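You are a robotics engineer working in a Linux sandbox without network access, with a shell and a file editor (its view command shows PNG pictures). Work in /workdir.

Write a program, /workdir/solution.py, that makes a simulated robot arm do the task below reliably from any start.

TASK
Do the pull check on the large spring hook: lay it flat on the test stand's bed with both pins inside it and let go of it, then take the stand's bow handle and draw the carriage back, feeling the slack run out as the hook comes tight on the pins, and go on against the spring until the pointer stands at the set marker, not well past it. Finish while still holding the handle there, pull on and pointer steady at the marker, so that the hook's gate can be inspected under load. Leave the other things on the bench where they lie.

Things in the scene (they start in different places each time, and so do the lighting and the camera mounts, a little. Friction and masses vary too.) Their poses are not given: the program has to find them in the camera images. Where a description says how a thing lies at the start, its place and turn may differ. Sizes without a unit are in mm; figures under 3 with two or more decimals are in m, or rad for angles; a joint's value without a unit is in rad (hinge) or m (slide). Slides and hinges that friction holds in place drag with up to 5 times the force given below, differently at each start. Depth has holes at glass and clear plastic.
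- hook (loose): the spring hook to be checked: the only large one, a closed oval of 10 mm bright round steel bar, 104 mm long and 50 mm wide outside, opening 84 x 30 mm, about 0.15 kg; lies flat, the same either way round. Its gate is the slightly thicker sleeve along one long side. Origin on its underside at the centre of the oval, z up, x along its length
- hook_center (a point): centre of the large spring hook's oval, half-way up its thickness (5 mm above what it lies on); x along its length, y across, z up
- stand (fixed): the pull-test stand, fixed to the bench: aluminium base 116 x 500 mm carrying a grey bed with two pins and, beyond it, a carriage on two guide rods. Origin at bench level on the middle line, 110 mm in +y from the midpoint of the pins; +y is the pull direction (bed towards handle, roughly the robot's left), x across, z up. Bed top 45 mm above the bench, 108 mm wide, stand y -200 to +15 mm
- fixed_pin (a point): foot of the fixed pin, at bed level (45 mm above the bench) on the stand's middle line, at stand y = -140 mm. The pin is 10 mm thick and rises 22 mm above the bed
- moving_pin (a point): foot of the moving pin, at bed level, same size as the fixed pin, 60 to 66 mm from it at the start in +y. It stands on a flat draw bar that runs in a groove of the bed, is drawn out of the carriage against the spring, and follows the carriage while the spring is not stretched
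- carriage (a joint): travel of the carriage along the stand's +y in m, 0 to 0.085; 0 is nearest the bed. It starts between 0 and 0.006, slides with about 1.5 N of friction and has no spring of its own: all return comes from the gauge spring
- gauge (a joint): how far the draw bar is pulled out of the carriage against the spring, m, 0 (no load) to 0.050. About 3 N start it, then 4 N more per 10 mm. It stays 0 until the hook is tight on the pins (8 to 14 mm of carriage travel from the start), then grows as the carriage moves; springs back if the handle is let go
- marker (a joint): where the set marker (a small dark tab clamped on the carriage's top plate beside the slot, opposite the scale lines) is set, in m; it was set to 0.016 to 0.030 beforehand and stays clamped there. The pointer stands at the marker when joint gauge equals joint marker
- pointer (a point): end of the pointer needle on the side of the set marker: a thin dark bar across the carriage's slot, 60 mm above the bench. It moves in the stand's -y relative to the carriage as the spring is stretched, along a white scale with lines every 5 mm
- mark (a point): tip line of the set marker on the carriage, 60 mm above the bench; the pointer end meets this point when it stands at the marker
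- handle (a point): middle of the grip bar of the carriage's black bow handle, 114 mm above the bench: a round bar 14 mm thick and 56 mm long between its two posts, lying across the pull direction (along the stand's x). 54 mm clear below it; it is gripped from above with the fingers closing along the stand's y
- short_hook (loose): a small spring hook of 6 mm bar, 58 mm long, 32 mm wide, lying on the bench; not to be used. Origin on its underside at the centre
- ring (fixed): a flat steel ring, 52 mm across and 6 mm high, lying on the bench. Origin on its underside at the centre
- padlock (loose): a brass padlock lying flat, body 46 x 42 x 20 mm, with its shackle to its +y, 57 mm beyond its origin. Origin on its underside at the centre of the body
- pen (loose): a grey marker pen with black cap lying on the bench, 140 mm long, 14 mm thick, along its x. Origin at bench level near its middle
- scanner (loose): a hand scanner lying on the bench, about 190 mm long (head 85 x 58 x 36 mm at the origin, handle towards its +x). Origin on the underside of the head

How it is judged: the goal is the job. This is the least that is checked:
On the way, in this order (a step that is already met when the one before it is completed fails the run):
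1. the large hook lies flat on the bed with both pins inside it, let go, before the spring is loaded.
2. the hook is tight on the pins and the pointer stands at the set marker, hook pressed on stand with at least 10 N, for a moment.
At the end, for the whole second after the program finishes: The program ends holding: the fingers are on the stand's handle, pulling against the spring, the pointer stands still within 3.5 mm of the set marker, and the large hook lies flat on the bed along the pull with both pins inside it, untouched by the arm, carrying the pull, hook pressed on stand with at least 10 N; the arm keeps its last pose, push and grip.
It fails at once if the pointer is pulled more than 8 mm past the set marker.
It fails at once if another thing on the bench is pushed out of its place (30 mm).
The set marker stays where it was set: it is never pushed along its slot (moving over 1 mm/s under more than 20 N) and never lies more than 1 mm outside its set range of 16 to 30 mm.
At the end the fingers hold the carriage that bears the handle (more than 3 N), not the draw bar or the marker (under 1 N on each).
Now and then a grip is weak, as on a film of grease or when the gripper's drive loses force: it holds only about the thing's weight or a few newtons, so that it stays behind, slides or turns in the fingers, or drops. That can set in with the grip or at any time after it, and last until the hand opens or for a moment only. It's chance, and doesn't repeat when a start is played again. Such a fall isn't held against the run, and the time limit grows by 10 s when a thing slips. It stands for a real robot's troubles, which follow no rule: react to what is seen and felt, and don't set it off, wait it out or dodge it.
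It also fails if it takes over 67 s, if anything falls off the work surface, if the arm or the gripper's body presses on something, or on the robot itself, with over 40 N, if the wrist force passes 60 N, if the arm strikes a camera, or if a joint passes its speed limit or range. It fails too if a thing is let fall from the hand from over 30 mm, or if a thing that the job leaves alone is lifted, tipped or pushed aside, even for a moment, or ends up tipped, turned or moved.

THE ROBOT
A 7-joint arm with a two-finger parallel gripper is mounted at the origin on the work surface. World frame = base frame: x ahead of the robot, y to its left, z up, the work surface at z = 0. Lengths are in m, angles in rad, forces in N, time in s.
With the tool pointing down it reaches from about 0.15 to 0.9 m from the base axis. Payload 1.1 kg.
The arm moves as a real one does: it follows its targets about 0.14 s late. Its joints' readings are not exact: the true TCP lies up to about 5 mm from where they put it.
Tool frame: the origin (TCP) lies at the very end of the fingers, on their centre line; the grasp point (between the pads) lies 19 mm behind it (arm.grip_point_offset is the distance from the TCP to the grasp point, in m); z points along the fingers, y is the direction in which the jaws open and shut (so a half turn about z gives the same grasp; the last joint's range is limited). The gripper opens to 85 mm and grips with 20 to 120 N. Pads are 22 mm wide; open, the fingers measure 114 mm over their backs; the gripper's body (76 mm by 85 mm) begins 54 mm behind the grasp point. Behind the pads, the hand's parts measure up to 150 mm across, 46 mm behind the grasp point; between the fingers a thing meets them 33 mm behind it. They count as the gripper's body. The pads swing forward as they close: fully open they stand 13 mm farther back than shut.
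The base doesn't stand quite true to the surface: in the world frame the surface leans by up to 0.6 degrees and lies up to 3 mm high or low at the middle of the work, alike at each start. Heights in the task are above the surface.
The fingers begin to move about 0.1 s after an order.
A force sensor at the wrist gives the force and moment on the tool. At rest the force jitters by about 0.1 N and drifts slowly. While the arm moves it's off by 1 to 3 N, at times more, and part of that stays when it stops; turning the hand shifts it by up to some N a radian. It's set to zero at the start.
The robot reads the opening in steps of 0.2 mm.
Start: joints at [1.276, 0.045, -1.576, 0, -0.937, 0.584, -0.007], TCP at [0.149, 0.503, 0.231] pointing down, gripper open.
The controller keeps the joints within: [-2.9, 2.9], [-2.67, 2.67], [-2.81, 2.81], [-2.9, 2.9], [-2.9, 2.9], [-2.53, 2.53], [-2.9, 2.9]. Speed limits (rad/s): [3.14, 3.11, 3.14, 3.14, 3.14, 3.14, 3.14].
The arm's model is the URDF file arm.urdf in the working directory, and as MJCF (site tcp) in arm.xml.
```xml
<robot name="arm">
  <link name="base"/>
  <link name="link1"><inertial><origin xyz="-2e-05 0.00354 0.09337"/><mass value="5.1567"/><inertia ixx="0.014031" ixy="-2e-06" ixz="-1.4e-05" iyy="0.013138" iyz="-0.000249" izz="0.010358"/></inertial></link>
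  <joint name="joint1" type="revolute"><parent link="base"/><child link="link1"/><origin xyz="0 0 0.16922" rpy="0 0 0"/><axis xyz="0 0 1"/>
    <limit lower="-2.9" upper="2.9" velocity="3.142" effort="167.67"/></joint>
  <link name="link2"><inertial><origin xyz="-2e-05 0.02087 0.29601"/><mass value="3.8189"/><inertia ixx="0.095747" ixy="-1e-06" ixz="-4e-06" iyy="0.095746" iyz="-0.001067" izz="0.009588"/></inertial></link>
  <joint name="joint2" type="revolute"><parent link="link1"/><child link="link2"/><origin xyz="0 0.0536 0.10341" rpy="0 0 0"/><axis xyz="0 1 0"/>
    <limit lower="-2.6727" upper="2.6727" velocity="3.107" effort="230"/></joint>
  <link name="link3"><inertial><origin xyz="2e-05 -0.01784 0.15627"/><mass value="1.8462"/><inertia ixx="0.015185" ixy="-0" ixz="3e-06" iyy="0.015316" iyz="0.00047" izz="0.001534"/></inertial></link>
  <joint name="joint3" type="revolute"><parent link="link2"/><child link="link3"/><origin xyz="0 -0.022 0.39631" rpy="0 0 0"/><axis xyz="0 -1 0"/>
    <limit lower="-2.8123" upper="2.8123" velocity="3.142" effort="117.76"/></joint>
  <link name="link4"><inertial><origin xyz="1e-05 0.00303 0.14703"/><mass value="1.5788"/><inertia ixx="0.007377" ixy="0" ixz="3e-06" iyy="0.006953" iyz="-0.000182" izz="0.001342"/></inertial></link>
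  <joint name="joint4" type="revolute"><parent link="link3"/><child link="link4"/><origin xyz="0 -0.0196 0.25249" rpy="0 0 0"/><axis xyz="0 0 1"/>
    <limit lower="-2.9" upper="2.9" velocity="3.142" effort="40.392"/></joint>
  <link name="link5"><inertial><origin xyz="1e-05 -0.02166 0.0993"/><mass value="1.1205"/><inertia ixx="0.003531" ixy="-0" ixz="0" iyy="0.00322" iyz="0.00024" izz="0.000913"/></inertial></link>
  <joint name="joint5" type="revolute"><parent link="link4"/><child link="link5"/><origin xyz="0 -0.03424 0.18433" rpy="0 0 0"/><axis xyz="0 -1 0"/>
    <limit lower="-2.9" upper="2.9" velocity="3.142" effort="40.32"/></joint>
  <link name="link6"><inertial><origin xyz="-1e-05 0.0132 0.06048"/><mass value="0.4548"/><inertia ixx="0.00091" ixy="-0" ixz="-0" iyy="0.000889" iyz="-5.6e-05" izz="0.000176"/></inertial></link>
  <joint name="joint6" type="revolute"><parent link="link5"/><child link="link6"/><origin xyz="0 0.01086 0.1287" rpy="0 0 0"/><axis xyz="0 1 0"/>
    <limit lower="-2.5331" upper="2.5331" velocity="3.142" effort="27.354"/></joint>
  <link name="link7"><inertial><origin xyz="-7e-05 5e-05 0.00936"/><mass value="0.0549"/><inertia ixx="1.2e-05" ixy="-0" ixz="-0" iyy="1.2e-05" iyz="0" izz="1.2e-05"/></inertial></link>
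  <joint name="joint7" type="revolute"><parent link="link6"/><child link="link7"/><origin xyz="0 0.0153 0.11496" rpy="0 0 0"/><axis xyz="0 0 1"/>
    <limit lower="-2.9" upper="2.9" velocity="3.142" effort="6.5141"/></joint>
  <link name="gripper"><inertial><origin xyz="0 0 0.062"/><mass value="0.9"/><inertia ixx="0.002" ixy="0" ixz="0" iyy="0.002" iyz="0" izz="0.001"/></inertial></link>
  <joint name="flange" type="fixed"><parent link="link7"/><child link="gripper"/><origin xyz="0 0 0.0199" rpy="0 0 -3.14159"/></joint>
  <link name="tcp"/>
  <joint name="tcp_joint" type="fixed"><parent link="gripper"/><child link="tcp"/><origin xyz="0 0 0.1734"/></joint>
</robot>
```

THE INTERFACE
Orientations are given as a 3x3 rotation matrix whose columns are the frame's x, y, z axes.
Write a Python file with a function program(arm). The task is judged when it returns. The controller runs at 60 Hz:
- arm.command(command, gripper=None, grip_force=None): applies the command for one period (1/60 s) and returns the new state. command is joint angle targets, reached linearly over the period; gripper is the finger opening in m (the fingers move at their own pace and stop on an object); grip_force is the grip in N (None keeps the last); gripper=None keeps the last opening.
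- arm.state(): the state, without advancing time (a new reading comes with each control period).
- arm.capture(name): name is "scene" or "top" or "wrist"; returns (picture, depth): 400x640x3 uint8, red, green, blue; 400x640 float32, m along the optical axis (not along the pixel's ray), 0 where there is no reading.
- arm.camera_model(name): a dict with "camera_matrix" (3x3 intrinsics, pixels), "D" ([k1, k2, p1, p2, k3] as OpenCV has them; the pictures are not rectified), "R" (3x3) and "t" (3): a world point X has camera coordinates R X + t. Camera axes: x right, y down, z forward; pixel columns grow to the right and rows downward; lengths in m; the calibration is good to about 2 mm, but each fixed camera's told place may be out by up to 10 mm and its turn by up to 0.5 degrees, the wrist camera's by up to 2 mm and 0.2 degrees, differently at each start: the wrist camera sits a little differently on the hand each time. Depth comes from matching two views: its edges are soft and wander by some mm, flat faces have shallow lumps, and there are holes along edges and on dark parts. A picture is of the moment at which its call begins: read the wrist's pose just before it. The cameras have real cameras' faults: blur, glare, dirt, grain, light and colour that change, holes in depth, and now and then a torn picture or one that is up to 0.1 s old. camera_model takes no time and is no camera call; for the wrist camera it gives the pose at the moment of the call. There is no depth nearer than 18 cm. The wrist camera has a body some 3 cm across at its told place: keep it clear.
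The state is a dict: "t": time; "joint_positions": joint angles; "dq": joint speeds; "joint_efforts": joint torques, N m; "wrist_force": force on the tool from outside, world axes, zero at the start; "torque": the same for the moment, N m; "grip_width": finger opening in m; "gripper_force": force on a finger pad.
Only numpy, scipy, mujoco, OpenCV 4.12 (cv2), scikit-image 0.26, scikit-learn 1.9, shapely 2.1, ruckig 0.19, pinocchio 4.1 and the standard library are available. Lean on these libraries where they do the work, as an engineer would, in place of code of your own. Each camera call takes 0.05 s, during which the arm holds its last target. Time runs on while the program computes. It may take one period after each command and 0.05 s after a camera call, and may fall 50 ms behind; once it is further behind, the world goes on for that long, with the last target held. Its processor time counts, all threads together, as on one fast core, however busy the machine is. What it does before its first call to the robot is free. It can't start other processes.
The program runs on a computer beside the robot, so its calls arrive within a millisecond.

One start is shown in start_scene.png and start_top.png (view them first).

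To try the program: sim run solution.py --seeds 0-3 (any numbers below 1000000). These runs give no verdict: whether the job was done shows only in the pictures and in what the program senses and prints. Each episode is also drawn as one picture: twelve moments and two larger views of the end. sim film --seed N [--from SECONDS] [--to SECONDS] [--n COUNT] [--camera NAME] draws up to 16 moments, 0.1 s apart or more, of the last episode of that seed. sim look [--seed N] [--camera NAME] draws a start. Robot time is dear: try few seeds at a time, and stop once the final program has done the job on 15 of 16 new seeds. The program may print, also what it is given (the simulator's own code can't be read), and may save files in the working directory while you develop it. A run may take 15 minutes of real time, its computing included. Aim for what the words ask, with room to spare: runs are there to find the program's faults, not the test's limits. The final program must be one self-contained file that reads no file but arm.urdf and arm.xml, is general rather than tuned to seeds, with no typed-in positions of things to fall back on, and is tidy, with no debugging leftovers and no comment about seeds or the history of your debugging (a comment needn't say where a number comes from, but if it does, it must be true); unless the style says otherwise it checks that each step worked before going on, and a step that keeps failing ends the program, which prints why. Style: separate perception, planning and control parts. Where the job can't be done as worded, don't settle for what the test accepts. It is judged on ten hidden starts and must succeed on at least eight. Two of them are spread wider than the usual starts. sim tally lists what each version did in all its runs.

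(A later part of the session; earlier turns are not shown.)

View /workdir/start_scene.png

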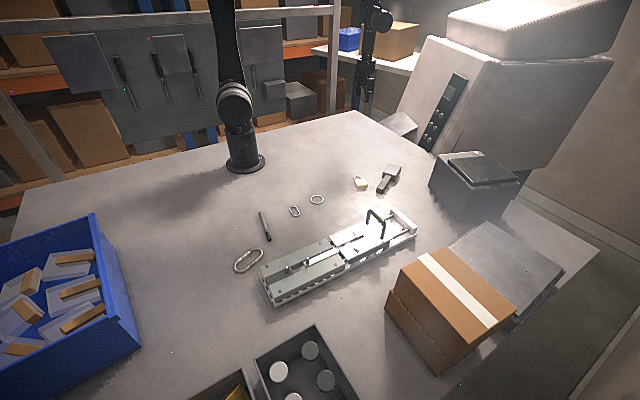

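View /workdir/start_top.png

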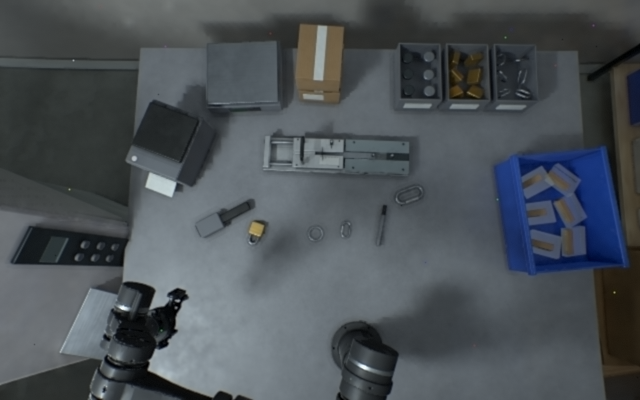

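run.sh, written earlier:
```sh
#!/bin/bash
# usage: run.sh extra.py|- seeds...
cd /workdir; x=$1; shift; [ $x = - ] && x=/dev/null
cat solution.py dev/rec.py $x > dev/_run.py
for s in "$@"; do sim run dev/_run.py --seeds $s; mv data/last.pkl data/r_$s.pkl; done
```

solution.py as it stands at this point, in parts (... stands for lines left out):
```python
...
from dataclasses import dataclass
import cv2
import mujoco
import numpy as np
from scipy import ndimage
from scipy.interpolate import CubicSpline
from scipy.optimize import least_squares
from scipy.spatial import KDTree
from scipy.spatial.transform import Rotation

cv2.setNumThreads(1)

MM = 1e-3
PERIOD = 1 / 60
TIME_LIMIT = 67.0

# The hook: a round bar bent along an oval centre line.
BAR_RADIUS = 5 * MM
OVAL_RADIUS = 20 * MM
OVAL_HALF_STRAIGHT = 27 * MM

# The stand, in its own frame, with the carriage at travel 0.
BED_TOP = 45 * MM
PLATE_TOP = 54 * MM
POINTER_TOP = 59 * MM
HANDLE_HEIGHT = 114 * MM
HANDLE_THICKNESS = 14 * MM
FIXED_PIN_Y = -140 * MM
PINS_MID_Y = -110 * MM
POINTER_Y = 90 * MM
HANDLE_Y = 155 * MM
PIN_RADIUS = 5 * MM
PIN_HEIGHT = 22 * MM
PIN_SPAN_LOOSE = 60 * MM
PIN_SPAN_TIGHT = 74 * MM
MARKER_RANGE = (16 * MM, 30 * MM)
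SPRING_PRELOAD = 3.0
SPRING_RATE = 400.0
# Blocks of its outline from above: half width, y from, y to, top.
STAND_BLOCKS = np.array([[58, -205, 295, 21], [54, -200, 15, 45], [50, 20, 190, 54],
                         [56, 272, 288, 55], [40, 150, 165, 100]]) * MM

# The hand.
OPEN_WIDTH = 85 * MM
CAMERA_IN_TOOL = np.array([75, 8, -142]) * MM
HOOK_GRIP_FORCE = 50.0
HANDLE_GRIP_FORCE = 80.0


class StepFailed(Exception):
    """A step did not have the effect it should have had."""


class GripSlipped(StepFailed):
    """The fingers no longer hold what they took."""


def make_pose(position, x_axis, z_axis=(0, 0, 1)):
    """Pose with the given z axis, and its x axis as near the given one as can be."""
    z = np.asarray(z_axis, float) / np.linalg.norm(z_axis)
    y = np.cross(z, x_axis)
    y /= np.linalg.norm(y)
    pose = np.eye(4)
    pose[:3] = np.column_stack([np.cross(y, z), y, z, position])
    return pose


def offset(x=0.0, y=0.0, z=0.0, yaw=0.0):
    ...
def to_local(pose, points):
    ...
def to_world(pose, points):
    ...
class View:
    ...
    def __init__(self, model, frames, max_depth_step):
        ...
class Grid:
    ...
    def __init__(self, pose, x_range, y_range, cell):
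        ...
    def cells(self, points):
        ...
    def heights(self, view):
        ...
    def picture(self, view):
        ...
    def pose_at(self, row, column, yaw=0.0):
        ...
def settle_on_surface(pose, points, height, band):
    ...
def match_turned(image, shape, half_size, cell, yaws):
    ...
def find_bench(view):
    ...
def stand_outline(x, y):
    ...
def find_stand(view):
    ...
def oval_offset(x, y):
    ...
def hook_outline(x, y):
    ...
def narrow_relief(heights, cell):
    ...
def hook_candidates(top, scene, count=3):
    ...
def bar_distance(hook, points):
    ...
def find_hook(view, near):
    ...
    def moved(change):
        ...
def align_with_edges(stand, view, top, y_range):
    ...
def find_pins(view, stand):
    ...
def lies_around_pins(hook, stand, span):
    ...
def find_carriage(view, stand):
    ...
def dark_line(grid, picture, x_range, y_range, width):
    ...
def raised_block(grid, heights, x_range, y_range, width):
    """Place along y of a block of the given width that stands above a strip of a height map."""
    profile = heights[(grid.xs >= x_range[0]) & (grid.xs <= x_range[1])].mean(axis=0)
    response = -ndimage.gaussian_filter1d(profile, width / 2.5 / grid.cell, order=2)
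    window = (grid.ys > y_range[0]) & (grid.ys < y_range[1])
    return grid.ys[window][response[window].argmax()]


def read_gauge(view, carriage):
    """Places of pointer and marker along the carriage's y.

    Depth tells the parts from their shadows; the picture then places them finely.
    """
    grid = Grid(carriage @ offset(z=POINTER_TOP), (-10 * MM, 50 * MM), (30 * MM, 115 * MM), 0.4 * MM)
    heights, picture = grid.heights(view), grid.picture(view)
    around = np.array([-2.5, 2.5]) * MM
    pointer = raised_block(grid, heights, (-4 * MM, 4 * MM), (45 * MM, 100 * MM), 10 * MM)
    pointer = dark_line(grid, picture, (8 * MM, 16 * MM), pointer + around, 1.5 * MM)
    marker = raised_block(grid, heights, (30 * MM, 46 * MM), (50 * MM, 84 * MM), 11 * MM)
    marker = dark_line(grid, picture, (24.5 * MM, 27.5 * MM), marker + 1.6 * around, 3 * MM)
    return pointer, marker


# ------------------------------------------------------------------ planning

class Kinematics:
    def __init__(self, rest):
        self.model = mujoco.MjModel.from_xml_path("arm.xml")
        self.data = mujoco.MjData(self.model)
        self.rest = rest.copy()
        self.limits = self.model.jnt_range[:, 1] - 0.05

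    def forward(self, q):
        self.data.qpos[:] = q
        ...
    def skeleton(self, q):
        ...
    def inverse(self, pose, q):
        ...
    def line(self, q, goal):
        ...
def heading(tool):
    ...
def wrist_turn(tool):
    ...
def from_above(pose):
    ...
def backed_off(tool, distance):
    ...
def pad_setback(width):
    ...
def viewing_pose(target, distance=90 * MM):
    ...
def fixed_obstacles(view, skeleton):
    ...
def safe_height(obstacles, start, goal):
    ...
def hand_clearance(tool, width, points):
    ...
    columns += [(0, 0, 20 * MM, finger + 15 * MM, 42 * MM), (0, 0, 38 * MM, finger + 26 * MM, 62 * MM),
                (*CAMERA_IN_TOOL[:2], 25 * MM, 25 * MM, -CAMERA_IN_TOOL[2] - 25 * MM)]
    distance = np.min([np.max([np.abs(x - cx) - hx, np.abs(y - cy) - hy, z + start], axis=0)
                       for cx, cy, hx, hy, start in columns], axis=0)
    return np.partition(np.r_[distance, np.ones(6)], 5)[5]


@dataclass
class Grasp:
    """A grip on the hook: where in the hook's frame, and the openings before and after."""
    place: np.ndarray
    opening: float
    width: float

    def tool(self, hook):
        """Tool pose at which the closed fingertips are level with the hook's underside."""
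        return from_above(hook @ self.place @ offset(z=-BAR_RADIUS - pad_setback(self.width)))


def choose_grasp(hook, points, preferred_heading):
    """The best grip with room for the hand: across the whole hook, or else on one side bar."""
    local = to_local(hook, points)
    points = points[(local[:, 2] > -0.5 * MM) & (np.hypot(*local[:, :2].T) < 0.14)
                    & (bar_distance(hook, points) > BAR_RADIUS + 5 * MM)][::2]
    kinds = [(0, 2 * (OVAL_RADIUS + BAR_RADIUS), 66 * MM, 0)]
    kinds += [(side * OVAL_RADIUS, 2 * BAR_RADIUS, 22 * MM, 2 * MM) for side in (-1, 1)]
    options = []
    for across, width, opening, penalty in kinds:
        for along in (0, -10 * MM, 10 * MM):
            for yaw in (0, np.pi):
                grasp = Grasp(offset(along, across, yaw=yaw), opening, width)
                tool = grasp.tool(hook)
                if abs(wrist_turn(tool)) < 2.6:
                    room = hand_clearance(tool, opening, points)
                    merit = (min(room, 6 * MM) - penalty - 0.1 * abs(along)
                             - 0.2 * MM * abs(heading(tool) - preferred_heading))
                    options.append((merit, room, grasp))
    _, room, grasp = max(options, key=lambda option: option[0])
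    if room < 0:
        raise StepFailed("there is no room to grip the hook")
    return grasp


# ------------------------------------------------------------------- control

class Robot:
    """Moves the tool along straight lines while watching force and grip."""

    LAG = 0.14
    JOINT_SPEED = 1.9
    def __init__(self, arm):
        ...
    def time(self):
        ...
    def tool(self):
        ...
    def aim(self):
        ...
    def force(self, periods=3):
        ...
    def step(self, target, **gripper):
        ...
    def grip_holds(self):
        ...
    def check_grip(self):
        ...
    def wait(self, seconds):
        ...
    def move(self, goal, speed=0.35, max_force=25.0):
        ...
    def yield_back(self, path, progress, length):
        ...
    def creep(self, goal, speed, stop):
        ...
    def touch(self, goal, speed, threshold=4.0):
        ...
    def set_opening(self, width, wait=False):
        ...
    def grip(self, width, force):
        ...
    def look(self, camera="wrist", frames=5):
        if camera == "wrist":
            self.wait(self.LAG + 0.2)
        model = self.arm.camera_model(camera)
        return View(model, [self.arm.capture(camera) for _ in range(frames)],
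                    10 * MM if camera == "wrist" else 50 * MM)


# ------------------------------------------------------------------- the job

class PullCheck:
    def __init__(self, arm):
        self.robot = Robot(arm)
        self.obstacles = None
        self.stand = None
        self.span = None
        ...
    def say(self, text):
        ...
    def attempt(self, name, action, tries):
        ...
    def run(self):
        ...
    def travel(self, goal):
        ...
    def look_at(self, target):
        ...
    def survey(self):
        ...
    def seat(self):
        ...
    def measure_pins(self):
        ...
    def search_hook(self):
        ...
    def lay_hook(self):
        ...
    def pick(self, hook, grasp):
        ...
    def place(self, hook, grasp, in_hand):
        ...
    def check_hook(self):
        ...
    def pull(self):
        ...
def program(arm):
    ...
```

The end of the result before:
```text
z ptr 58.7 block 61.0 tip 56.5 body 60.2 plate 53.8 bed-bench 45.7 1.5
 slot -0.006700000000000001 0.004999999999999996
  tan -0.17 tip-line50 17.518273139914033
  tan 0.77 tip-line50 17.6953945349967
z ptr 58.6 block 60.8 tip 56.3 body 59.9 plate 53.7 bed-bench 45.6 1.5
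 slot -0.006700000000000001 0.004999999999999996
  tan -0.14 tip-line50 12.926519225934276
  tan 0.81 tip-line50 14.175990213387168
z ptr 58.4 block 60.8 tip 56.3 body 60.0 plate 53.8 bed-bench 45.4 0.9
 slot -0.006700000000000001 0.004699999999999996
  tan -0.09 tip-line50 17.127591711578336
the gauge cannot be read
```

```bash
cd /workdir; dev/py "
log,_=pickle.load(open('data/r_21/log.pkl','rb'));K=S.Kinematics(log[0][0])
np.set_printoptions(suppress=True,linewidth=200,precision=1)
for q,s in log:
  if 8.9<s['t']<9.9: print('%.2f'%s['t'],K.forward(q)[:3,3]*1e3,K.forward(s['joint_positions'])[:3,3]*1e3,s['wrist_force'],(q-s['joint_positions'])*1e3,round(s['grip_width']*1e3,1))
"
```

```text
8.92 [ 309.5 -378.1   -6.7] [ 309.6 -378.    -4.4] [-0.2 -0.9  0.4] [-0.2  4.1 -1.2  0.1  2.3 -2.9  0. ] 66.1
8.93 [ 309.5 -378.1   -7. ] [ 309.6 -378.    -4.7] [-0.1 -1.   0.2] [-0.2  4.1 -1.1  0.1  2.3 -2.8 -0. ] 66.1
8.95 [ 309.5 -378.1   -7.3] [ 309.6 -378.1   -5. ] [-0.2 -0.8  0.1] [-0.2  4.1 -1.1  0.1  2.3 -2.9  0. ] 66.1
8.97 [ 309.5 -378.1   -7.7] [ 309.6 -378.1   -5.3] [-0.2 -1.   0.1] [-0.1  4.1 -1.1  0.1  2.4 -2.8  0. ] 66.1
8.98 [ 309.5 -378.1   -8. ] [ 309.6 -378.    -5.6] [-0.1 -0.5  0.2] [-0.2  4.1 -1.1  0.1  2.4 -2.8  0. ] 66.1
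9.00 [ 309.5 -378.1   -8.3] [ 309.6 -378.    -5.8] [-0.4  0.8 13.1] [-0.2  4.1 -1.2  0.   2.4 -3.   0.1] 66.1
9.02 [ 309.6 -378.    -7. ] [ 309.6 -378.    -5.9] [-1.6  1.9 19.8] [-0.1  2.1 -0.5  0.   0.3 -2.4  0.1] 66.1
9.03 [ 309.6 -378.    -5.8] [ 309.6 -378.    -5.9] [-1.3  2.2 27.4] [ 0.  -0.   0.4 -0.  -1.8 -1.7  0. ] 66.1
9.05 [ 309.6 -378.    -5.8] [ 309.6 -378.    -5.9] [-1.4  2.3 27.1] [ 0.  -0.   0.4 -0.  -1.9 -1.7  0. ] 66.1
9.07 [ 309.6 -378.    -5.6] [ 309.6 -378.    -5.9] [-1.4  2.3 27.3] [ 0.  -0.3  0.5 -0.  -2.1 -1.6  0. ] 66.1
9.08 [ 309.6 -378.    -5.3] [ 309.6 -378.    -5.9] [-1.2  2.2 27.2] [ 0.  -0.8  0.7 -0.  -2.7 -1.4  0.1] 66.1
9.10 [ 309.6 -378.    -4.8] [ 309.6 -378.1   -5.9] [-1.4  2.2 27.1] [ 0.  -1.7  1.1 -0.  -3.6 -1.1  0. ] 66.1
9.12 [ 309.6 -378.    -4.1] [ 309.6 -378.1   -5.9] [-1.4  2.3 27.2] [ 0.  -2.9  1.5 -0.  -4.8 -0.7  0. ] 66.1
9.13 [ 309.6 -378.    -3.3] [ 309.6 -378.1   -5.9] [-1.5  2.3 27.3] [ 0.  -4.1  2.1  0.  -6.1 -0.2  0. ] 66.1
9.15 [ 309.6 -378.    -2.5] [ 309.6 -378.    -5.9] [-1.4  2.2 27.4] [-0.  -5.4  2.6  0.  -7.4  0.3  0. ] 66.1
9.17 [ 309.5 -378.    -1.8] [ 309.6 -378.    -5.9] [-1.4  2.3 27.2] [-0.  -6.4  3.1  0.  -8.6  0.7  0. ] 66.1
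9.18 [ 309.5 -378.    -1.2] [ 309.6 -378.    -5.9] [-1.1  2.2 26. ] [-0.  -7.3  3.5  0.1 -9.4  1.   0. ] 66.1
9.20 [ 309.5 -378.    -0.9] [ 309.6 -378.    -5.8] [-0.2  1.1 20.3] [-0.  -7.7  3.7  0.  -9.8  1.3 -0. ] 66.1
9.22 [ 309.5 -378.    -0.7] [ 309.6 -378.    -5.8] [ 0.6 -0.  13.7] [-0.  -7.9  3.9  0.1 -9.9  1.5 -0. ] 66.1
9.23 [ 309.5 -378.    -0.7] [ 309.6 -378.    -5.7] [ 1.  -0.9  7.7] [-0.  -7.7  3.9  0.1 -9.9  1.6 -0.2] 66.1
9.25 [ 309.5 -378.    -0.7] [ 309.5 -378.    -5.7] [ 1.1 -1.4  3.3] [-0.  -7.6  4.   0.1 -9.7  1.9 -0.2] 66.1
9.27 [ 309.5 -378.    -0.7] [ 309.5 -378.    -5.7] [ 0.4 -1.4  0.8] [-0.  -7.4  4.1  0.1 -9.3  2.1 -0.2] 66.1
9.28 [ 309.5 -378.    -0.7] [ 309.3 -377.7   -5.7] [-0.3 -0.8  0.1] [ 0.  -7.3  4.1  0.2 -8.6  2.1 -0.2] 66.1
9.30 [ 309.5 -378.    -0.7] [ 309.  -377.4   -5.6] [-0.1 -0.9  0.3] [-0.  -7.2  4.1  0.2 -7.7  2.1 -0.2] 66.1
9.32 [ 309.5 -378.    -0.7] [ 308.8 -377.2   -5.6] [-0.2 -0.8  0.2] [-0.  -7.1  4.1  0.2 -6.9  2.1 -0.2] 66.1
9.33 [ 309.5 -378.    -0.7] [ 308.7 -377.    -5.6] [-0.3 -0.7  0.2] [-0.  -6.9  4.1  0.1 -6.1  2.  -0.2] 66.1
9.35 [ 309.5 -378.    -0.7] [ 308.5 -376.8   -5.5] [-0.4 -0.7  0.1] [-0.  -6.8  4.1  0.2 -5.4  2.1 -0.2] 66.1
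9.37 [ 309.5 -378.    -0.7] [ 308.4 -376.6   -5.4] [-0.4 -0.6 -0. ] [-0.  -6.5  4.1  0.2 -4.8  2.1 -0.2] 66.1
9.38 [ 309.5 -378.    -0.7] [ 308.3 -376.5   -5.3] [-0.2 -0.7  0.1] [-0.  -6.3  4.1  0.1 -4.3  2.  -0.2] 66.1
9.40 [ 309.5 -378.    -0.7] [ 308.2 -376.4   -5.2] [-0.2 -0.8 -0. ] [-0.  -6.   4.1  0.2 -3.9  2.  -0.2] 66.1
9.42 [ 309.5 -378.    -0.7] [ 308.2 -376.4   -5. ] [-0.2 -0.8 -0.1] [-0.  -5.7  4.1  0.2 -3.5  2.  -0.2] 66.1
9.43 [ 309.5 -378.    -0.7] [ 308.1 -376.3   -4.9] [-0.2 -0.9  0.1] [-0.  -5.4  4.1  0.2 -3.2  2.  -0.2] 66.1
9.45 [ 309.5 -378.    -0.7] [ 308.1 -376.3   -4.7] [-0.1 -0.9 -0. ] [-0.  -5.   4.1  0.2 -2.9  2.1 -0.2] 66.1
9.47 [ 309.5 -378.    -0.7] [ 308.1 -376.3   -4.6] [-0.1 -0.9  0.2] [-0.  -4.7  4.1  0.2 -2.6  2.1 -0.2] 66.1
9.48 [ 309.5 -378.    -0.7] [ 308.1 -376.3   -4.4] [-0.  -1.   0.2] [-0.  -4.4  4.1  0.2 -2.4  2.1 -0.2] 64.7
9.50 [ 309.5 -378.    -0.7] [ 308.1 -376.3   -4.2] [-0.1 -0.8  0. ] [-0.  -4.   4.1  0.2 -2.2  2.1 -0.2] 62.4
9.52 [ 309.5 -378.    -0.7] [ 308.2 -376.3   -4.1] [ 0.  -0.8 -0.1] [-0.  -3.7  4.   0.1 -2.   2.1 -0.2] 60.2
9.53 [ 309.5 -378.    -0.7] [ 308.2 -376.3   -3.8] [2.2 2.6 9.4] [ 0.  -3.4  3.8 -0.1 -1.7  1.8 -0.2] 57.7
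9.55 [ 309.5 -378.    -0.7] [ 308.4 -375.5   -3.4] [13.9 18.1 20.1] [-0.4 -2.8  3.4 -1.4 -0.5  0.6 -0.4] 55.5
9.57 [ 309.5 -378.    -0.7] [ 308.6 -375.1   -3. ] [ 7.4 11.7 19.7] [-0.2 -2.3  2.8 -2.8  0.5 -0.5 -0.2] 53.0
9.58 [ 309.5 -378.    -0.7] [ 308.9 -374.5   -2.6] [ 8.  15.5 17.6] [-0.4 -1.8  2.3 -4.2  1.5 -1.5 -0.2] 50.6
9.60 [ 309.5 -378.    -0.7] [ 309.  -374.2   -2.1] [ 8.5 16.1 25.8] [-0.3 -1.2  1.7 -5.3  2.4 -2.4 -0.2] 48.3
9.62 [ 309.5 -378.    -0.7] [ 309.  -374.4   -1.9] [1.6 0.  2.2] [-0.1 -0.9  1.6 -5.   2.5 -2.3 -0.2] 47.7
9.63 [ 309.5 -378.    -0.7] [ 308.9 -374.7   -1.8] [ 0.2 -0.3 -1.2] [-0.1 -0.7  1.5 -4.3  2.6 -2.2 -0.2] 47.7
9.65 [ 309.5 -378.    -0.7] [ 308.6 -375.1   -1.8] [ 0.9 -1.4 -1.2] [-0.  -0.8  1.5 -3.2  2.5 -1.9 -0.2] 47.7
9.67 [ 309.5 -378.    -0.7] [ 308.3 -375.3   -1.8] [0.7 0.4 0.4] [ 0.  -0.8  1.5 -2.2  2.5 -1.7 -0.2] 47.7
9.68 [ 309.5 -378.    -0.7] [ 308.1 -375.5   -1.8] [ 0.8 -0.4 -0.1] [ 0.  -0.8  1.5 -1.4  2.5 -1.6 -0.2] 47.7
9.70 [ 309.5 -378.    -0.7] [ 308.  -375.6   -1.8] [ 0.6 -0.5 -0.2] [ 0.  -0.8  1.5 -0.9  2.5 -1.6 -0.2] 47.7
9.72 [ 309.5 -378.    -0.7] [ 308.  -375.7   -1.8] [1.  0.1 0.3] [ 0.  -0.8  1.5 -0.7  2.5 -1.6 -0.2] 47.7
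9.73 [ 309.5 -378.    -0.7] [ 307.9 -375.7   -1.8] [ 0.5 -0.   0.1] [ 0.1 -0.8  1.5 -0.7  2.5 -1.6 -0.2] 47.7
9.75 [ 309.5 -378.    -0.7] [ 307.9 -375.7   -1.8] [ 0.6 -0.2  0.1] [ 0.  -0.8  1.5 -0.7  2.5 -1.6 -0.2] 47.7
9.77 [ 309.5 -378.    -0.5] [ 308.  -375.7   -1.8] [ 0.7 -0.1  0.1] [ 0.  -1.2  1.6 -0.7  2.2 -1.4 -0.2] 47.7
9.78 [ 309.5 -378.     0. ] [ 307.9 -375.7   -1.8] [ 0.6 -0.3  0.1] [ 0.1 -2.   1.9 -0.6  1.6 -0.8 -0.2] 47.7
9.80 [ 309.5 -378.     1. ] [ 307.9 -375.7   -1.8] [ 0.5 -0.1  0. ] [ 0.  -3.5  2.5 -0.6  0.6  0.1 -0.3] 47.7
9.82 [ 309.5 -378.     2.4] [ 307.9 -375.7   -1.8] [ 0.6 -0.1  0.1] [ 0.  -5.8  3.3 -0.6 -1.1  1.6 -0.3] 47.7
9.83 [ 309.5 -378.     4.3] [ 308.  -375.7   -1.8] [ 0.6 -0.3 -0.5] [ 0.  -8.9  4.5 -0.6 -3.4  3.6 -0.3] 47.7
9.85 [ 309.5 -378.     6.8] [ 307.9 -375.7   -1.7] [-0.2 -0.6 -2. ] [  0.1 -12.8   6.1  -0.5  -6.4   6.2  -0.3] 47.7
9.87 [ 309.5 -378.     9.8] [ 308.  -375.8   -1.5] [-0.5 -0.3 -2.4] [  0.  -17.3   8.   -0.5 -10.    9.4  -0.4] 47.7
9.88 [ 309.5 -378.    13.4] [ 308.1 -376.    -1.2] [-0.3 -0.1 -3. ] [  0.1 -22.4  10.2  -0.4 -14.1  13.1  -0.5] 47.7
```

```bash
cd /workdir; python3 - <<'E'
s=open('solution.py').read()
s=s.replace("TIME_LIMIT = 67.0\n","")
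s=s.replace("POINTER_TOP = 59 * MM\n","POINTER_HEIGHT = 58.5 * MM\nMARKER_TIP_HEIGHT = 55.5 * MM\n")
s=s.replace("OPEN_WIDTH = 85 * MM\n","PAD_GIVE = 2 * MM\n")
a=s.index('def read_gauge');b=s.index('# ------------------------------------------------------------------ planning')
s=s[:a]+'''def read_gauge(view, carriage):
    """Places of pointer and marker along the carriage's y.

    Depth tells the parts from their shadows; the picture, rectified at each
    part's own height, then places them finely.
    """
    def grid_at(height):
        return Grid(carriage @ offset(z=height), (-10 * MM, 50 * MM), (30 * MM, 115 * MM), 0.4 * MM)

    around = np.array([-4, 4]) * MM
    grid = grid_at(POINTER_HEIGHT)
    heights = grid.heights(view)
    pointer = raised_block(grid, heights, (-4 * MM, 4 * MM), (45 * MM, 100 * MM), 10 * MM)
    marker = raised_block(grid, heights, (30 * MM, 46 * MM), (50 * MM, 84 * MM), 11 * MM)
    pointer = dark_line(grid, grid.picture(view), (7 * MM, 15 * MM), pointer + around, 1.5 * MM)
    grid = grid_at(MARKER_TIP_HEIGHT)
    marker = dark_line(grid, grid.picture(view), (21 * MM, 25.5 * MM), marker + around, 3 * MM)
    return pointer, marker


'''+s[b:]
a=s.index('@dataclass\nclass Grasp');b=s.index('def choose_grasp')
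s=s[:a]+'''@dataclass
class Grasp:
    """A grip on the hook: where in the hook's frame, and the openings before and after."""
    along: float
    across: float
    yaw: float
    opening: float
    width: float

    def tool(self, hook):
        """Tool pose at which the closed fingertips are level with the hook's underside."""
        depth = BAR_RADIUS + pad_setback(self.width)
        return from_above(hook @ offset(self.along, self.across, -depth, self.yaw))


'''+s[b:]
s=s.replace("Grasp(offset(along, across, yaw=yaw), opening, width)","Grasp(along, across, yaw, opening, width)")
a=s.index('# ------------------------------------------------------------------- control')
s=s[:a]+'''def smooth_step(phase):
    """Minimum-jerk progress."""
    return phase ** 3 * (10 - 15 * phase + 6 * phase ** 2)


# ------------------------------------------------------------------- control

class Robot:
    """Moves the tool along straight lines while watching force and grip."""

    LAG = 0.14
    JOINT_SPEED = 1.9
    BUMP_FORCE = 20.0
    TOUCH_FORCE = 4.0

    def __init__(self, arm):
        self.arm = arm
        self.state = arm.state()
        self.target = self.state["joint_positions"].copy()
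        self.kinematics = Kinematics(self.target)
        self.forces = [self.state["wrist_force"]]
        self.held_width = None

    @property
    def time(self):
        return self.arm.state()["t"]

    @property
    def tool(self):
        """Where the tool is."""
        return self.kinematics.forward(self.state["joint_positions"])

    @property
    def aim(self):
        """Where the tool is told to be."""
        return self.kinematics.forward(self.target)

    @property
    def opening(self):
        return self.state["grip_width"]

    def force(self, periods=4):
        return np.mean(self.forces[-periods:], axis=0)

    def step(self, target, **gripper):
        self.target = target
        self.state = self.arm.command(target, **gripper)
        self.forces.append(self.state["wrist_force"])

    def grip_holds(self):
        return self.held_width is None or abs(self.opening - self.held_width) < 2.5 * MM

    def check_grip(self):
        if not self.grip_holds():
            self.held_width = None
            raise GripSlipped("the grip gave way")

    def wait(self, seconds, until=lambda: False):
        for _ in range(round(seconds / PERIOD)):
            self.step(self.target)
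            self.check_grip()
            if until():
                break

    def move(self, goal, speed=0.35, guarded=True):
        """A smooth straight move; it brakes and fails on a collision or a lost grip."""
        path, length = self.kinematics.line(self.target, goal)
        sweep = np.abs(path(np.linspace(0, 1, 20), 1)).max()
        if sweep < 1e-3:
            return
        duration = max(length / speed, 1.875 * sweep / self.JOINT_SPEED,
                       1.7 * np.sqrt(length), 0.65 * np.sqrt(sweep), 0.2)
        limit = np.linalg.norm(self.force()) + self.BUMP_FORCE if guarded else np.inf
        phase, rate = 0.0, 1.0
        while phase < 1 and rate > 0:
            phase = min(phase + rate * PERIOD / duration, 1)
            self.step(path(smooth_step(phase)))
            if np.linalg.norm(self.force(2)) > limit:
                self.recoil(path, smooth_step(max(phase - 2 * self.LAG / duration, 0)))
                raise StepFailed("the hand ran into something")
            if rate < 1 or not self.grip_holds():
                rate -= 0.08
        self.check_grip()
        if phase < 1:
            self.move(goal, speed, guarded)

    def recoil(self, path, progress):
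        """Return at once to an earlier point of a path."""
        earlier = path(progress)
        steps = 2 + int(np.abs(earlier - self.target).max() / (self.JOINT_SPEED * PERIOD))
        for q in np.linspace(self.target, earlier, steps + 1)[1:]:
            self.step(q)

    def creep(self, goal, speed, stop=lambda: False):
        """Move at a slow, even pace until stop() holds; returns whether it did."""
        path, length = self.kinematics.line(self.target, goal)
        steps = max(int(length / speed / PERIOD), 1)
        for i in range(1, steps + round(1.5 * self.LAG / PERIOD)):
            self.step(path(min(i / steps, 1)))
            self.check_grip()
            if stop():
                return True
        return False

    def touch(self, goal, speed=0.011):
        """Creep along the fingers until they meet something; the tool's pose there, or None."""
        self.wait(self.LAG + 0.1)
        axis, rest = self.aim[:3, 2], self.force()
        if not self.creep(goal, speed, lambda: (rest - self.force(2)) @ axis > self.TOUCH_FORCE):
            return None
        contact = self.tool
        self.recoil(self.kinematics.line(self.target, contact)[0], 1)
        return contact

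    def set_opening(self, width, wait=False):
        self.held_width = None
        self.step(self.target, gripper=width)
        if wait:
            self.wait(1.2, until=lambda: abs(self.opening - width) < 1.5 * MM)

    def grip(self, width, force):
        """Close on something of about the given width."""
        self.step(self.target, gripper=0.0, grip_force=force)
        widths = []
        while len(widths) < 120 and (len(widths) < 20 or np.ptp(widths[-8:]) > 0.3 * MM):
            self.step(self.target)
            widths.append(self.opening)
        if abs(self.opening + PAD_GIVE - width) > 4 * MM:
            raise StepFailed(f"the fingers stopped at {self.opening / MM:.0f} mm")
        if self.state["gripper_force"] < 0.3 * force:
            raise GripSlipped(f"the fingers press with only {self.state['gripper_force']:.0f} N")
        self.held_width = self.opening

    def look(self, camera="wrist", frames=5):
        if camera == "wrist":
            self.wait(self.LAG + 0.25)
        model = self.arm.camera_model(camera)
        pictures = []
        for _ in range(frames):
            pictures.append(self.arm.capture(camera))
            self.state = self.arm.state()
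            self.check_grip()
        return View(model, pictures, 10 * MM if camera == "wrist" else 50 * MM)


# ------------------------------------------------------------------- the job

class PullCheck:
    """The steps of the job, each checked, and what to do when one fails."""

    TIP_CLEARANCE = 1.2 * MM
    DRAW_SPEED = 0.012

    def __init__(self, arm):
        self.robot = Robot(arm)
        self.obstacles = None
        self.stand = None
        self.span = PIN_SPAN_LOOSE
        self.leads = []
        self.bench_place = None

    def say(self, text):
        print(f"{self.robot.time:5.1f} s  {text}")

    def attempt(self, name, action, tries):
        """Repeat a step until it works; give up when it keeps failing."""
        for _ in range(tries):
            try:
                return action()
            except StepFailed as failure:
                reason = failure
                self.say(f"{name}: {reason}")
        raise GaveUp(f"{name} failed {tries} times, last because {reason}")

    def run(self):
        self.attempt("surveying the bench", self.survey, 3)
        self.attempt("finding the pins", self.measure_pins, 3)
        self.attempt("pulling", self.lay_and_pull, 4)

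    def lay_and_pull(self):
        self.attempt("laying the hook", self.lay_hook, 5)
        self.pull()

    # Getting about and looking.

    def travel(self, goal, extra_height=0.0):
        """Go to a pose, over whatever is in between."""
        start = self.robot.aim
        height = safe_height(self.obstacles, start[:3, 3], goal[:3, 3]) + extra_height
        for pose in (start, goal):
            self.robot.move(offset(z=max(height - pose[2, 3], 0)) @ pose)
        self.robot.move(goal)

    def hover(self, tool, at_least):
        """A pose back along the fingers from a tool pose, clear of what stands around."""
        height = safe_height(self.obstacles, tool[:3, 3], tool[:3, 3])
        return backed_off(tool, max(height - tool[2, 3], at_least))

    def look_at(self, target):
        self.travel(self.hover(viewing_pose(target), 0.0))
        return self.robot.look()

    def survey(self):
        robot = self.robot
        top, scene = robot.look("top", 3), robot.look("scene", 3)
        self.stand = find_stand(top)
        self.obstacles = fixed_obstacles(top, robot.kinematics.skeleton(robot.target))
        self.leads = hook_candidates(top, scene)

    def seat(self):
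        """Pose of the hook's centre on the bed, centred on the pins, x away from the handle."""
        return self.stand @ offset(0, FIXED_PIN_Y + self.span / 2, BED_TOP + BAR_RADIUS, -np.pi / 2)

    def measure_pins(self):
        """The hand is turned as it will be for laying the hook, so its errors are the same."""
        self.stand, self.span = find_pins(self.look_at(self.seat()), self.stand)
        self.say(f"pins found, {self.span / MM:.1f} mm apart")

    def look_for_hook(self, lead):
        level = make_pose(lead[:3, 3], lead[:3, 0])
        view = self.look_at(min((level, level @ offset(yaw=np.pi)), key=lambda pose: (
            abs(wrist_turn(pose)) > 2.4, abs(heading(pose) - heading(self.seat())))))
        return find_hook(view, lead[:3, 3]), view

    def search_hook(self):
        """Follow the leads with the wrist camera; ask the fixed cameras when they run out."""
        robot = self.robot
        if not self.leads:
            self.travel(viewing_pose(self.stand @ offset(y=HANDLE_Y), 0.25))
            self.leads = hook_candidates(robot.look("top", 3), robot.look("scene", 3))
            self.leads.insert(1, self.seat())
        while self.leads:
            lead = self.leads.pop(0)
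            hook, view = self.look_for_hook(lead)
            if hook is not None and (np.linalg.norm((hook - lead)[:3, 3]) > 35 * MM
                                     or abs(hook[:3, 0] @ lead[:3, 0]) < 0.85):
                hook, view = self.look_for_hook(hook)
            if hook is not None:
                self.leads = [hook]
                return hook, view
        raise StepFailed("the hook is not seen")

    # Laying the hook on the pins.

    def lay_hook(self):
        hook, view = self.search_hook()
        if not lies_around_pins(hook, self.stand, self.span):
            self.transfer(hook, view)
            self.leads = [self.seat()]
            hook, view = self.search_hook()
            if not lies_around_pins(hook, self.stand, self.span):
                raise StepFailed("the hook does not lie flat around both pins")
        self.stand, self.span = find_pins(view, self.stand)
        self.leads = [self.seat()]
        self.say("the hook lies flat around both pins")

    def transfer(self, hook, view):
        robot = self.robot
        tall = self.obstacles[self.obstacles[:, 2] > BED_TOP + 2 * PIN_HEIGHT]
        grasp = choose_grasp(hook, np.vstack([view.points, tall]), heading(self.seat()))
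        if self.bench_place is None:
            self.bench_place = hook
        try:
            shift = self.pick(hook, grasp)
            try:
                self.place(grasp.tool(self.seat() @ offset(yaw=grasp.yaw)) @ shift)
            except StepFailed:
                self.abandon_carry(grasp)
                raise
        finally:
            robot.set_opening(grasp.opening, wait=True)
            robot.move(backed_off(robot.aim, 35 * MM))

    def pick(self, hook, grasp):
        """Grip the hook with the fingertips just clear of what it lies on.

        Returns how the tool then stands off the grasp's nominal pose.
        """
        robot = self.robot
        tool = grasp.tool(hook)
        swing = pad_setback(grasp.opening) - pad_setback(grasp.width)
        robot.set_opening(grasp.opening)
        self.travel(self.hover(tool, 40 * MM))
        robot.move(backed_off(tool, 13 * MM - swing), speed=0.1)
        contact = robot.touch(backed_off(tool, -swing - 5 * MM))
        if contact is not None:
            error = swing - to_local(tool, contact[:3, 3])[2]
            if error > 5 * MM:
                raise StepFailed("a finger landed on something")
            tool = backed_off(tool, error)
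        raised = backed_off(tool, self.TIP_CLEARANCE)
        robot.move(raised)
        robot.wait(1.5, until=lambda: to_local(raised, robot.tool[:3, 3])[2] < 0.7 * MM)
        robot.grip(grasp.width, HOOK_GRIP_FORCE)
        along, _, depth = to_local(tool, robot.tool[:3, 3])
        self.say(f"hook gripped, opening {robot.opening / MM:.1f} mm")
        return offset(x=along, z=depth)

    def place(self, tool):
        """Lower the hook over the pins until it rests on the bed, the tool then being at tool."""
        robot = self.robot
        robot.move(offset(z=15 * MM) @ robot.aim)
        for nudge in (0, 3.5 * MM, -3.5 * MM):
            goal = tool @ offset(x=nudge)
            self.travel(backed_off(goal, PIN_HEIGHT + 8 * MM))
            contact = robot.touch(backed_off(goal, -8 * MM), 0.013)
            if contact is None or -to_local(goal, contact[:3, 3])[2] < PIN_HEIGHT - 2 * BAR_RADIUS:
                return
            self.say("the hook landed on a pin")
        raise StepFailed("the hook does not go over the pins")

    def abandon_carry(self, grasp):
        """Put the hook back on the bench if it is still in the fingers, else note where it fell."""
        robot = self.robot
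        robot.held_width = None
        lost_at = robot.tool
        robot.wait(0.5)
        if robot.opening > BAR_RADIUS:
            tool = min((grasp.tool(self.bench_place @ offset(yaw=yaw)) for yaw in (0, np.pi)),
                       key=lambda pose: abs(heading(pose) - heading(lost_at)))
            self.travel(self.hover(tool, 60 * MM), extra_height=40 * MM)
            robot.touch(tool, 0.025)
            self.leads = [self.bench_place]
        else:
            self.leads = [make_pose((*lost_at[:2, 3], BED_TOP), lost_at[:3, 0])]

    # Pulling.

    def pull(self):
        robot = self.robot
        opening = 45 * MM
        robot.set_opening(opening)
        carriage, setting = self.attempt("reading the marker", self.inspect_carriage, 3)
        # A little to the far side, so that closing cannot jam the carriage on its end stop.
        tool = from_above(carriage @ offset(0, HANDLE_Y + 1 * MM, HANDLE_HEIGHT - 14 * MM))
        self.travel(backed_off(tool, 40 * MM))
        try:
            robot.move(tool, speed=0.08)
            robot.wait(robot.LAG + 0.2)
            draw = Draw(robot, carriage)
            robot.grip(HANDLE_THICKNESS, HANDLE_GRIP_FORCE)
            self.take_up_slack(draw, setting)
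            self.draw_to_marker(draw, setting)
        except StepFailed:
            robot.held_width = None
            robot.move(tool, speed=0.06, guarded=False)
            robot.wait(robot.LAG + 0.2)
            robot.set_opening(opening, wait=True)
            robot.move(backed_off(tool, 45 * MM))
            raise

    def inspect_carriage(self):
        """The carriage's pose, and the stretch of the spring that the marker asks for."""
        view = self.look_at(self.stand @ offset(5 * MM, 115 * MM, 80 * MM))
        carriage = find_carriage(view, self.stand)
        setting = POINTER_Y - read_gauge(view, carriage)[1]
        if not MARKER_RANGE[0] - 4 * MM < setting < MARKER_RANGE[1] + 4 * MM:
            raise StepFailed(f"the marker seems to be set to {setting / MM:.0f} mm")
        self.say(f"the marker is set to about {setting / MM:.0f} mm")
        return carriage, setting

    def take_up_slack(self, draw, setting):
        """Draw until the pull rises above the carriage's own drag."""
        gap = draw.read_gap()
        if gap < setting - 4 * MM:
            return
        drags = []

        def tight():
            if draw.travel() < 3 * MM or not drags:
                drags.append(draw.pull())
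            return draw.pull() > np.median(drags[-10:]) + 0.8 * SPRING_PRELOAD

        slack = max(PIN_SPAN_TIGHT - self.span, 0)
        if not draw.advance(slack + min(gap, 16 * MM), self.DRAW_SPEED, tight):
            raise StepFailed("the hook does not come tight")
        self.say(f"the hook came tight after {draw.travel() / MM:.1f} mm")

    def draw_to_marker(self, draw, setting):
        """Close the gap that the camera sees, then make sure that the pointer stays there."""
        gap = draw.read_gap()
        for _ in range(8):
            # The arm gives under the load, so each stroke falls a little short.
            stroke = 0.0 if abs(gap) < 0.7 * MM else gap - (2 * MM if gap > 6 * MM else 0)
            before = draw.travel()
            draw.advance(stroke, self.DRAW_SPEED if gap > 6 * MM else self.DRAW_SPEED / 2)
            previous, gap = gap, draw.read_gap()
            if abs(previous - gap - (draw.travel() - before)) > 5 * MM:
                raise StepFailed("the pointer does not follow the handle")
            if stroke == 0 and abs(gap) < 1.2 * MM and abs(gap - previous) < 0.6 * MM:
                break
        if abs(gap) > 2 * MM:
            raise StepFailed(f"the pointer stays {gap / MM:.1f} mm from the marker")
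        if draw.pull() < 0.5 * (SPRING_PRELOAD + SPRING_RATE * setting):
            raise StepFailed(f"the pull is only {draw.pull():.1f} N")
        self.say(f"holding: pointer {gap / MM:+.1f} mm short of the marker, pull {draw.pull():.1f} N")


def program(arm):
    job = PullCheck(arm)
    try:
        job.run()
    except GaveUp as failure:
        job.say(f"giving up: {failure}")
'''
s=s.replace('''# ------------------------------------------------------------------- the job
''','''class Draw:
    """The hand on the handle, moving along the pull; made just before the fingers close."""

    def __init__(self, robot, carriage):
        self.robot = robot
        self.carriage = carriage
        self.direction = carriage[:3, 1]
        self.start = robot.tool[:3, 3]
        self.free_force = robot.force()

    def travel(self):
        return (self.robot.tool[:3, 3] - self.start) @ self.direction

    def pull(self):
        return (self.free_force - self.robot.force()) @ self.direction

    def advance(self, distance, speed, stop=lambda: False):
        return self.robot.creep(offset(*distance * self.direction) @ self.robot.aim, speed, stop)

    def read_gap(self):
        """How far the pointer still is from the marker."""
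        for tries_left in (2, 1, 0):
            view = self.robot.look(frames=3)
            try:
                pointer, marker = read_gauge(view, self.carriage @ offset(y=self.travel()))
                return pointer - marker
            except StepFailed:
                if not tries_left:
                    raise


# ------------------------------------------------------------------- the job
''')
s=s.replace('''def make_pose(''','''class GaveUp(Exception):
    """A step has failed too often."""


def make_pose(''',1)
open('solution.py','w').write(s)
E
dev/run.sh - 20 12 1; dev/py "gauges([20,12,1],last=3);plot(20,4)"
```

View /workdir/pics/a.png

View /workdir/pics/b.png

```text
seed 20: ran (39.06 s, 1.64 s of it while the program computed)
  peaks (forces smoothed over 0.04 s; joint_speed as a share of its limit): {'wrist_N': 19.64, 'joint_speed': 0.54}
  printed:
      3.8 s  pins found, 61.4 mm apart
     10.6 s  hook gripped, opening 7.8 mm
     12.2 s  laying the hook: the grip gave way
     20.0 s  hook gripped, opening 7.5 mm
     26.2 s  the hook lies flat around both pins
     28.4 s  the marker is set to about 15 mm
     32.1 s  the hook came tight after 11.4 mm
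     37.7 s  holding: pointer -0.3 mm short of the marker, pull 12.5 N
seed 20 drawn, picture: /workdir/pics/film_19_20.png
1 run
seed 12: ran (30.81 s, 1.19 s of it while the program computed)
  peaks (forces smoothed over 0.04 s; joint_speed as a share of its limit): {'wrist_N': 23.92, 'joint_speed': 0.55}
  printed:
      3.5 s  pins found, 61.1 mm apart
     11.3 s  hook gripped, opening 7.5 mm
     18.4 s  the hook lies flat around both pins
     20.6 s  the marker is set to about 17 mm
     24.4 s  the hook came tight after 11.6 mm
     29.4 s  holding: pointer +0.6 mm short of the marker, pull 16.3 N
seed 12 drawn, picture: /workdir/pics/film_20_12.png
1 run
seed 1: ran (51.84 s, 2.42 s of it while the program computed)
  peaks (forces smoothed over 0.04 s; joint_speed as a share of its limit): {'wrist_N': 20.46, 'joint_speed': 0.55}
  printed:
      3.4 s  pins found, 61.0 mm apart
      9.3 s  hook gripped, opening 47.7 mm
     15.8 s  the hook lies flat around both pins
     18.1 s  the marker is set to about 21 mm
     20.7 s  the hook came tight after -0.5 mm
     25.1 s  pulling: the pointer does not follow the handle
     27.3 s  the hook lies flat around both pins
     29.6 s  the marker is set to about 22 mm
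     32.3 s  the hook came tight after -0.6 mm
     36.7 s  pulling: the pointer does not follow the handle
     38.9 s  the hook lies flat around both pins
     41.1 s  the marker is set to about 21 mm
     43.9 s  the hook came tight after -0.4 mm
     50.4 s  holding: pointer +0.5 mm short of the marker, pull 18.6 N
seed 1 drawn, picture: /workdir/pics/film_21_1.png
1 run
Traceback (most recent call last):
  File "<string>", line 2, in <module>
    gauges([20,12,1],last=3);plot(20,4)
    ~~~~~~^^^^^^^^^^^^^^^^^^
  File "/workdir/dev/v.py", line 53, in gauges
    v=view(g);G=S.Grid(a[0]@S.offset(z=S.POINTER_TOP),(-.03,.05),(.035,.11),.0003)
                                       ^^^^^^^^^^^^^
AttributeError: module 'solution' has no attribute 'POINTER_TOP'. Did you mean: 'POINTER_Y'?
```

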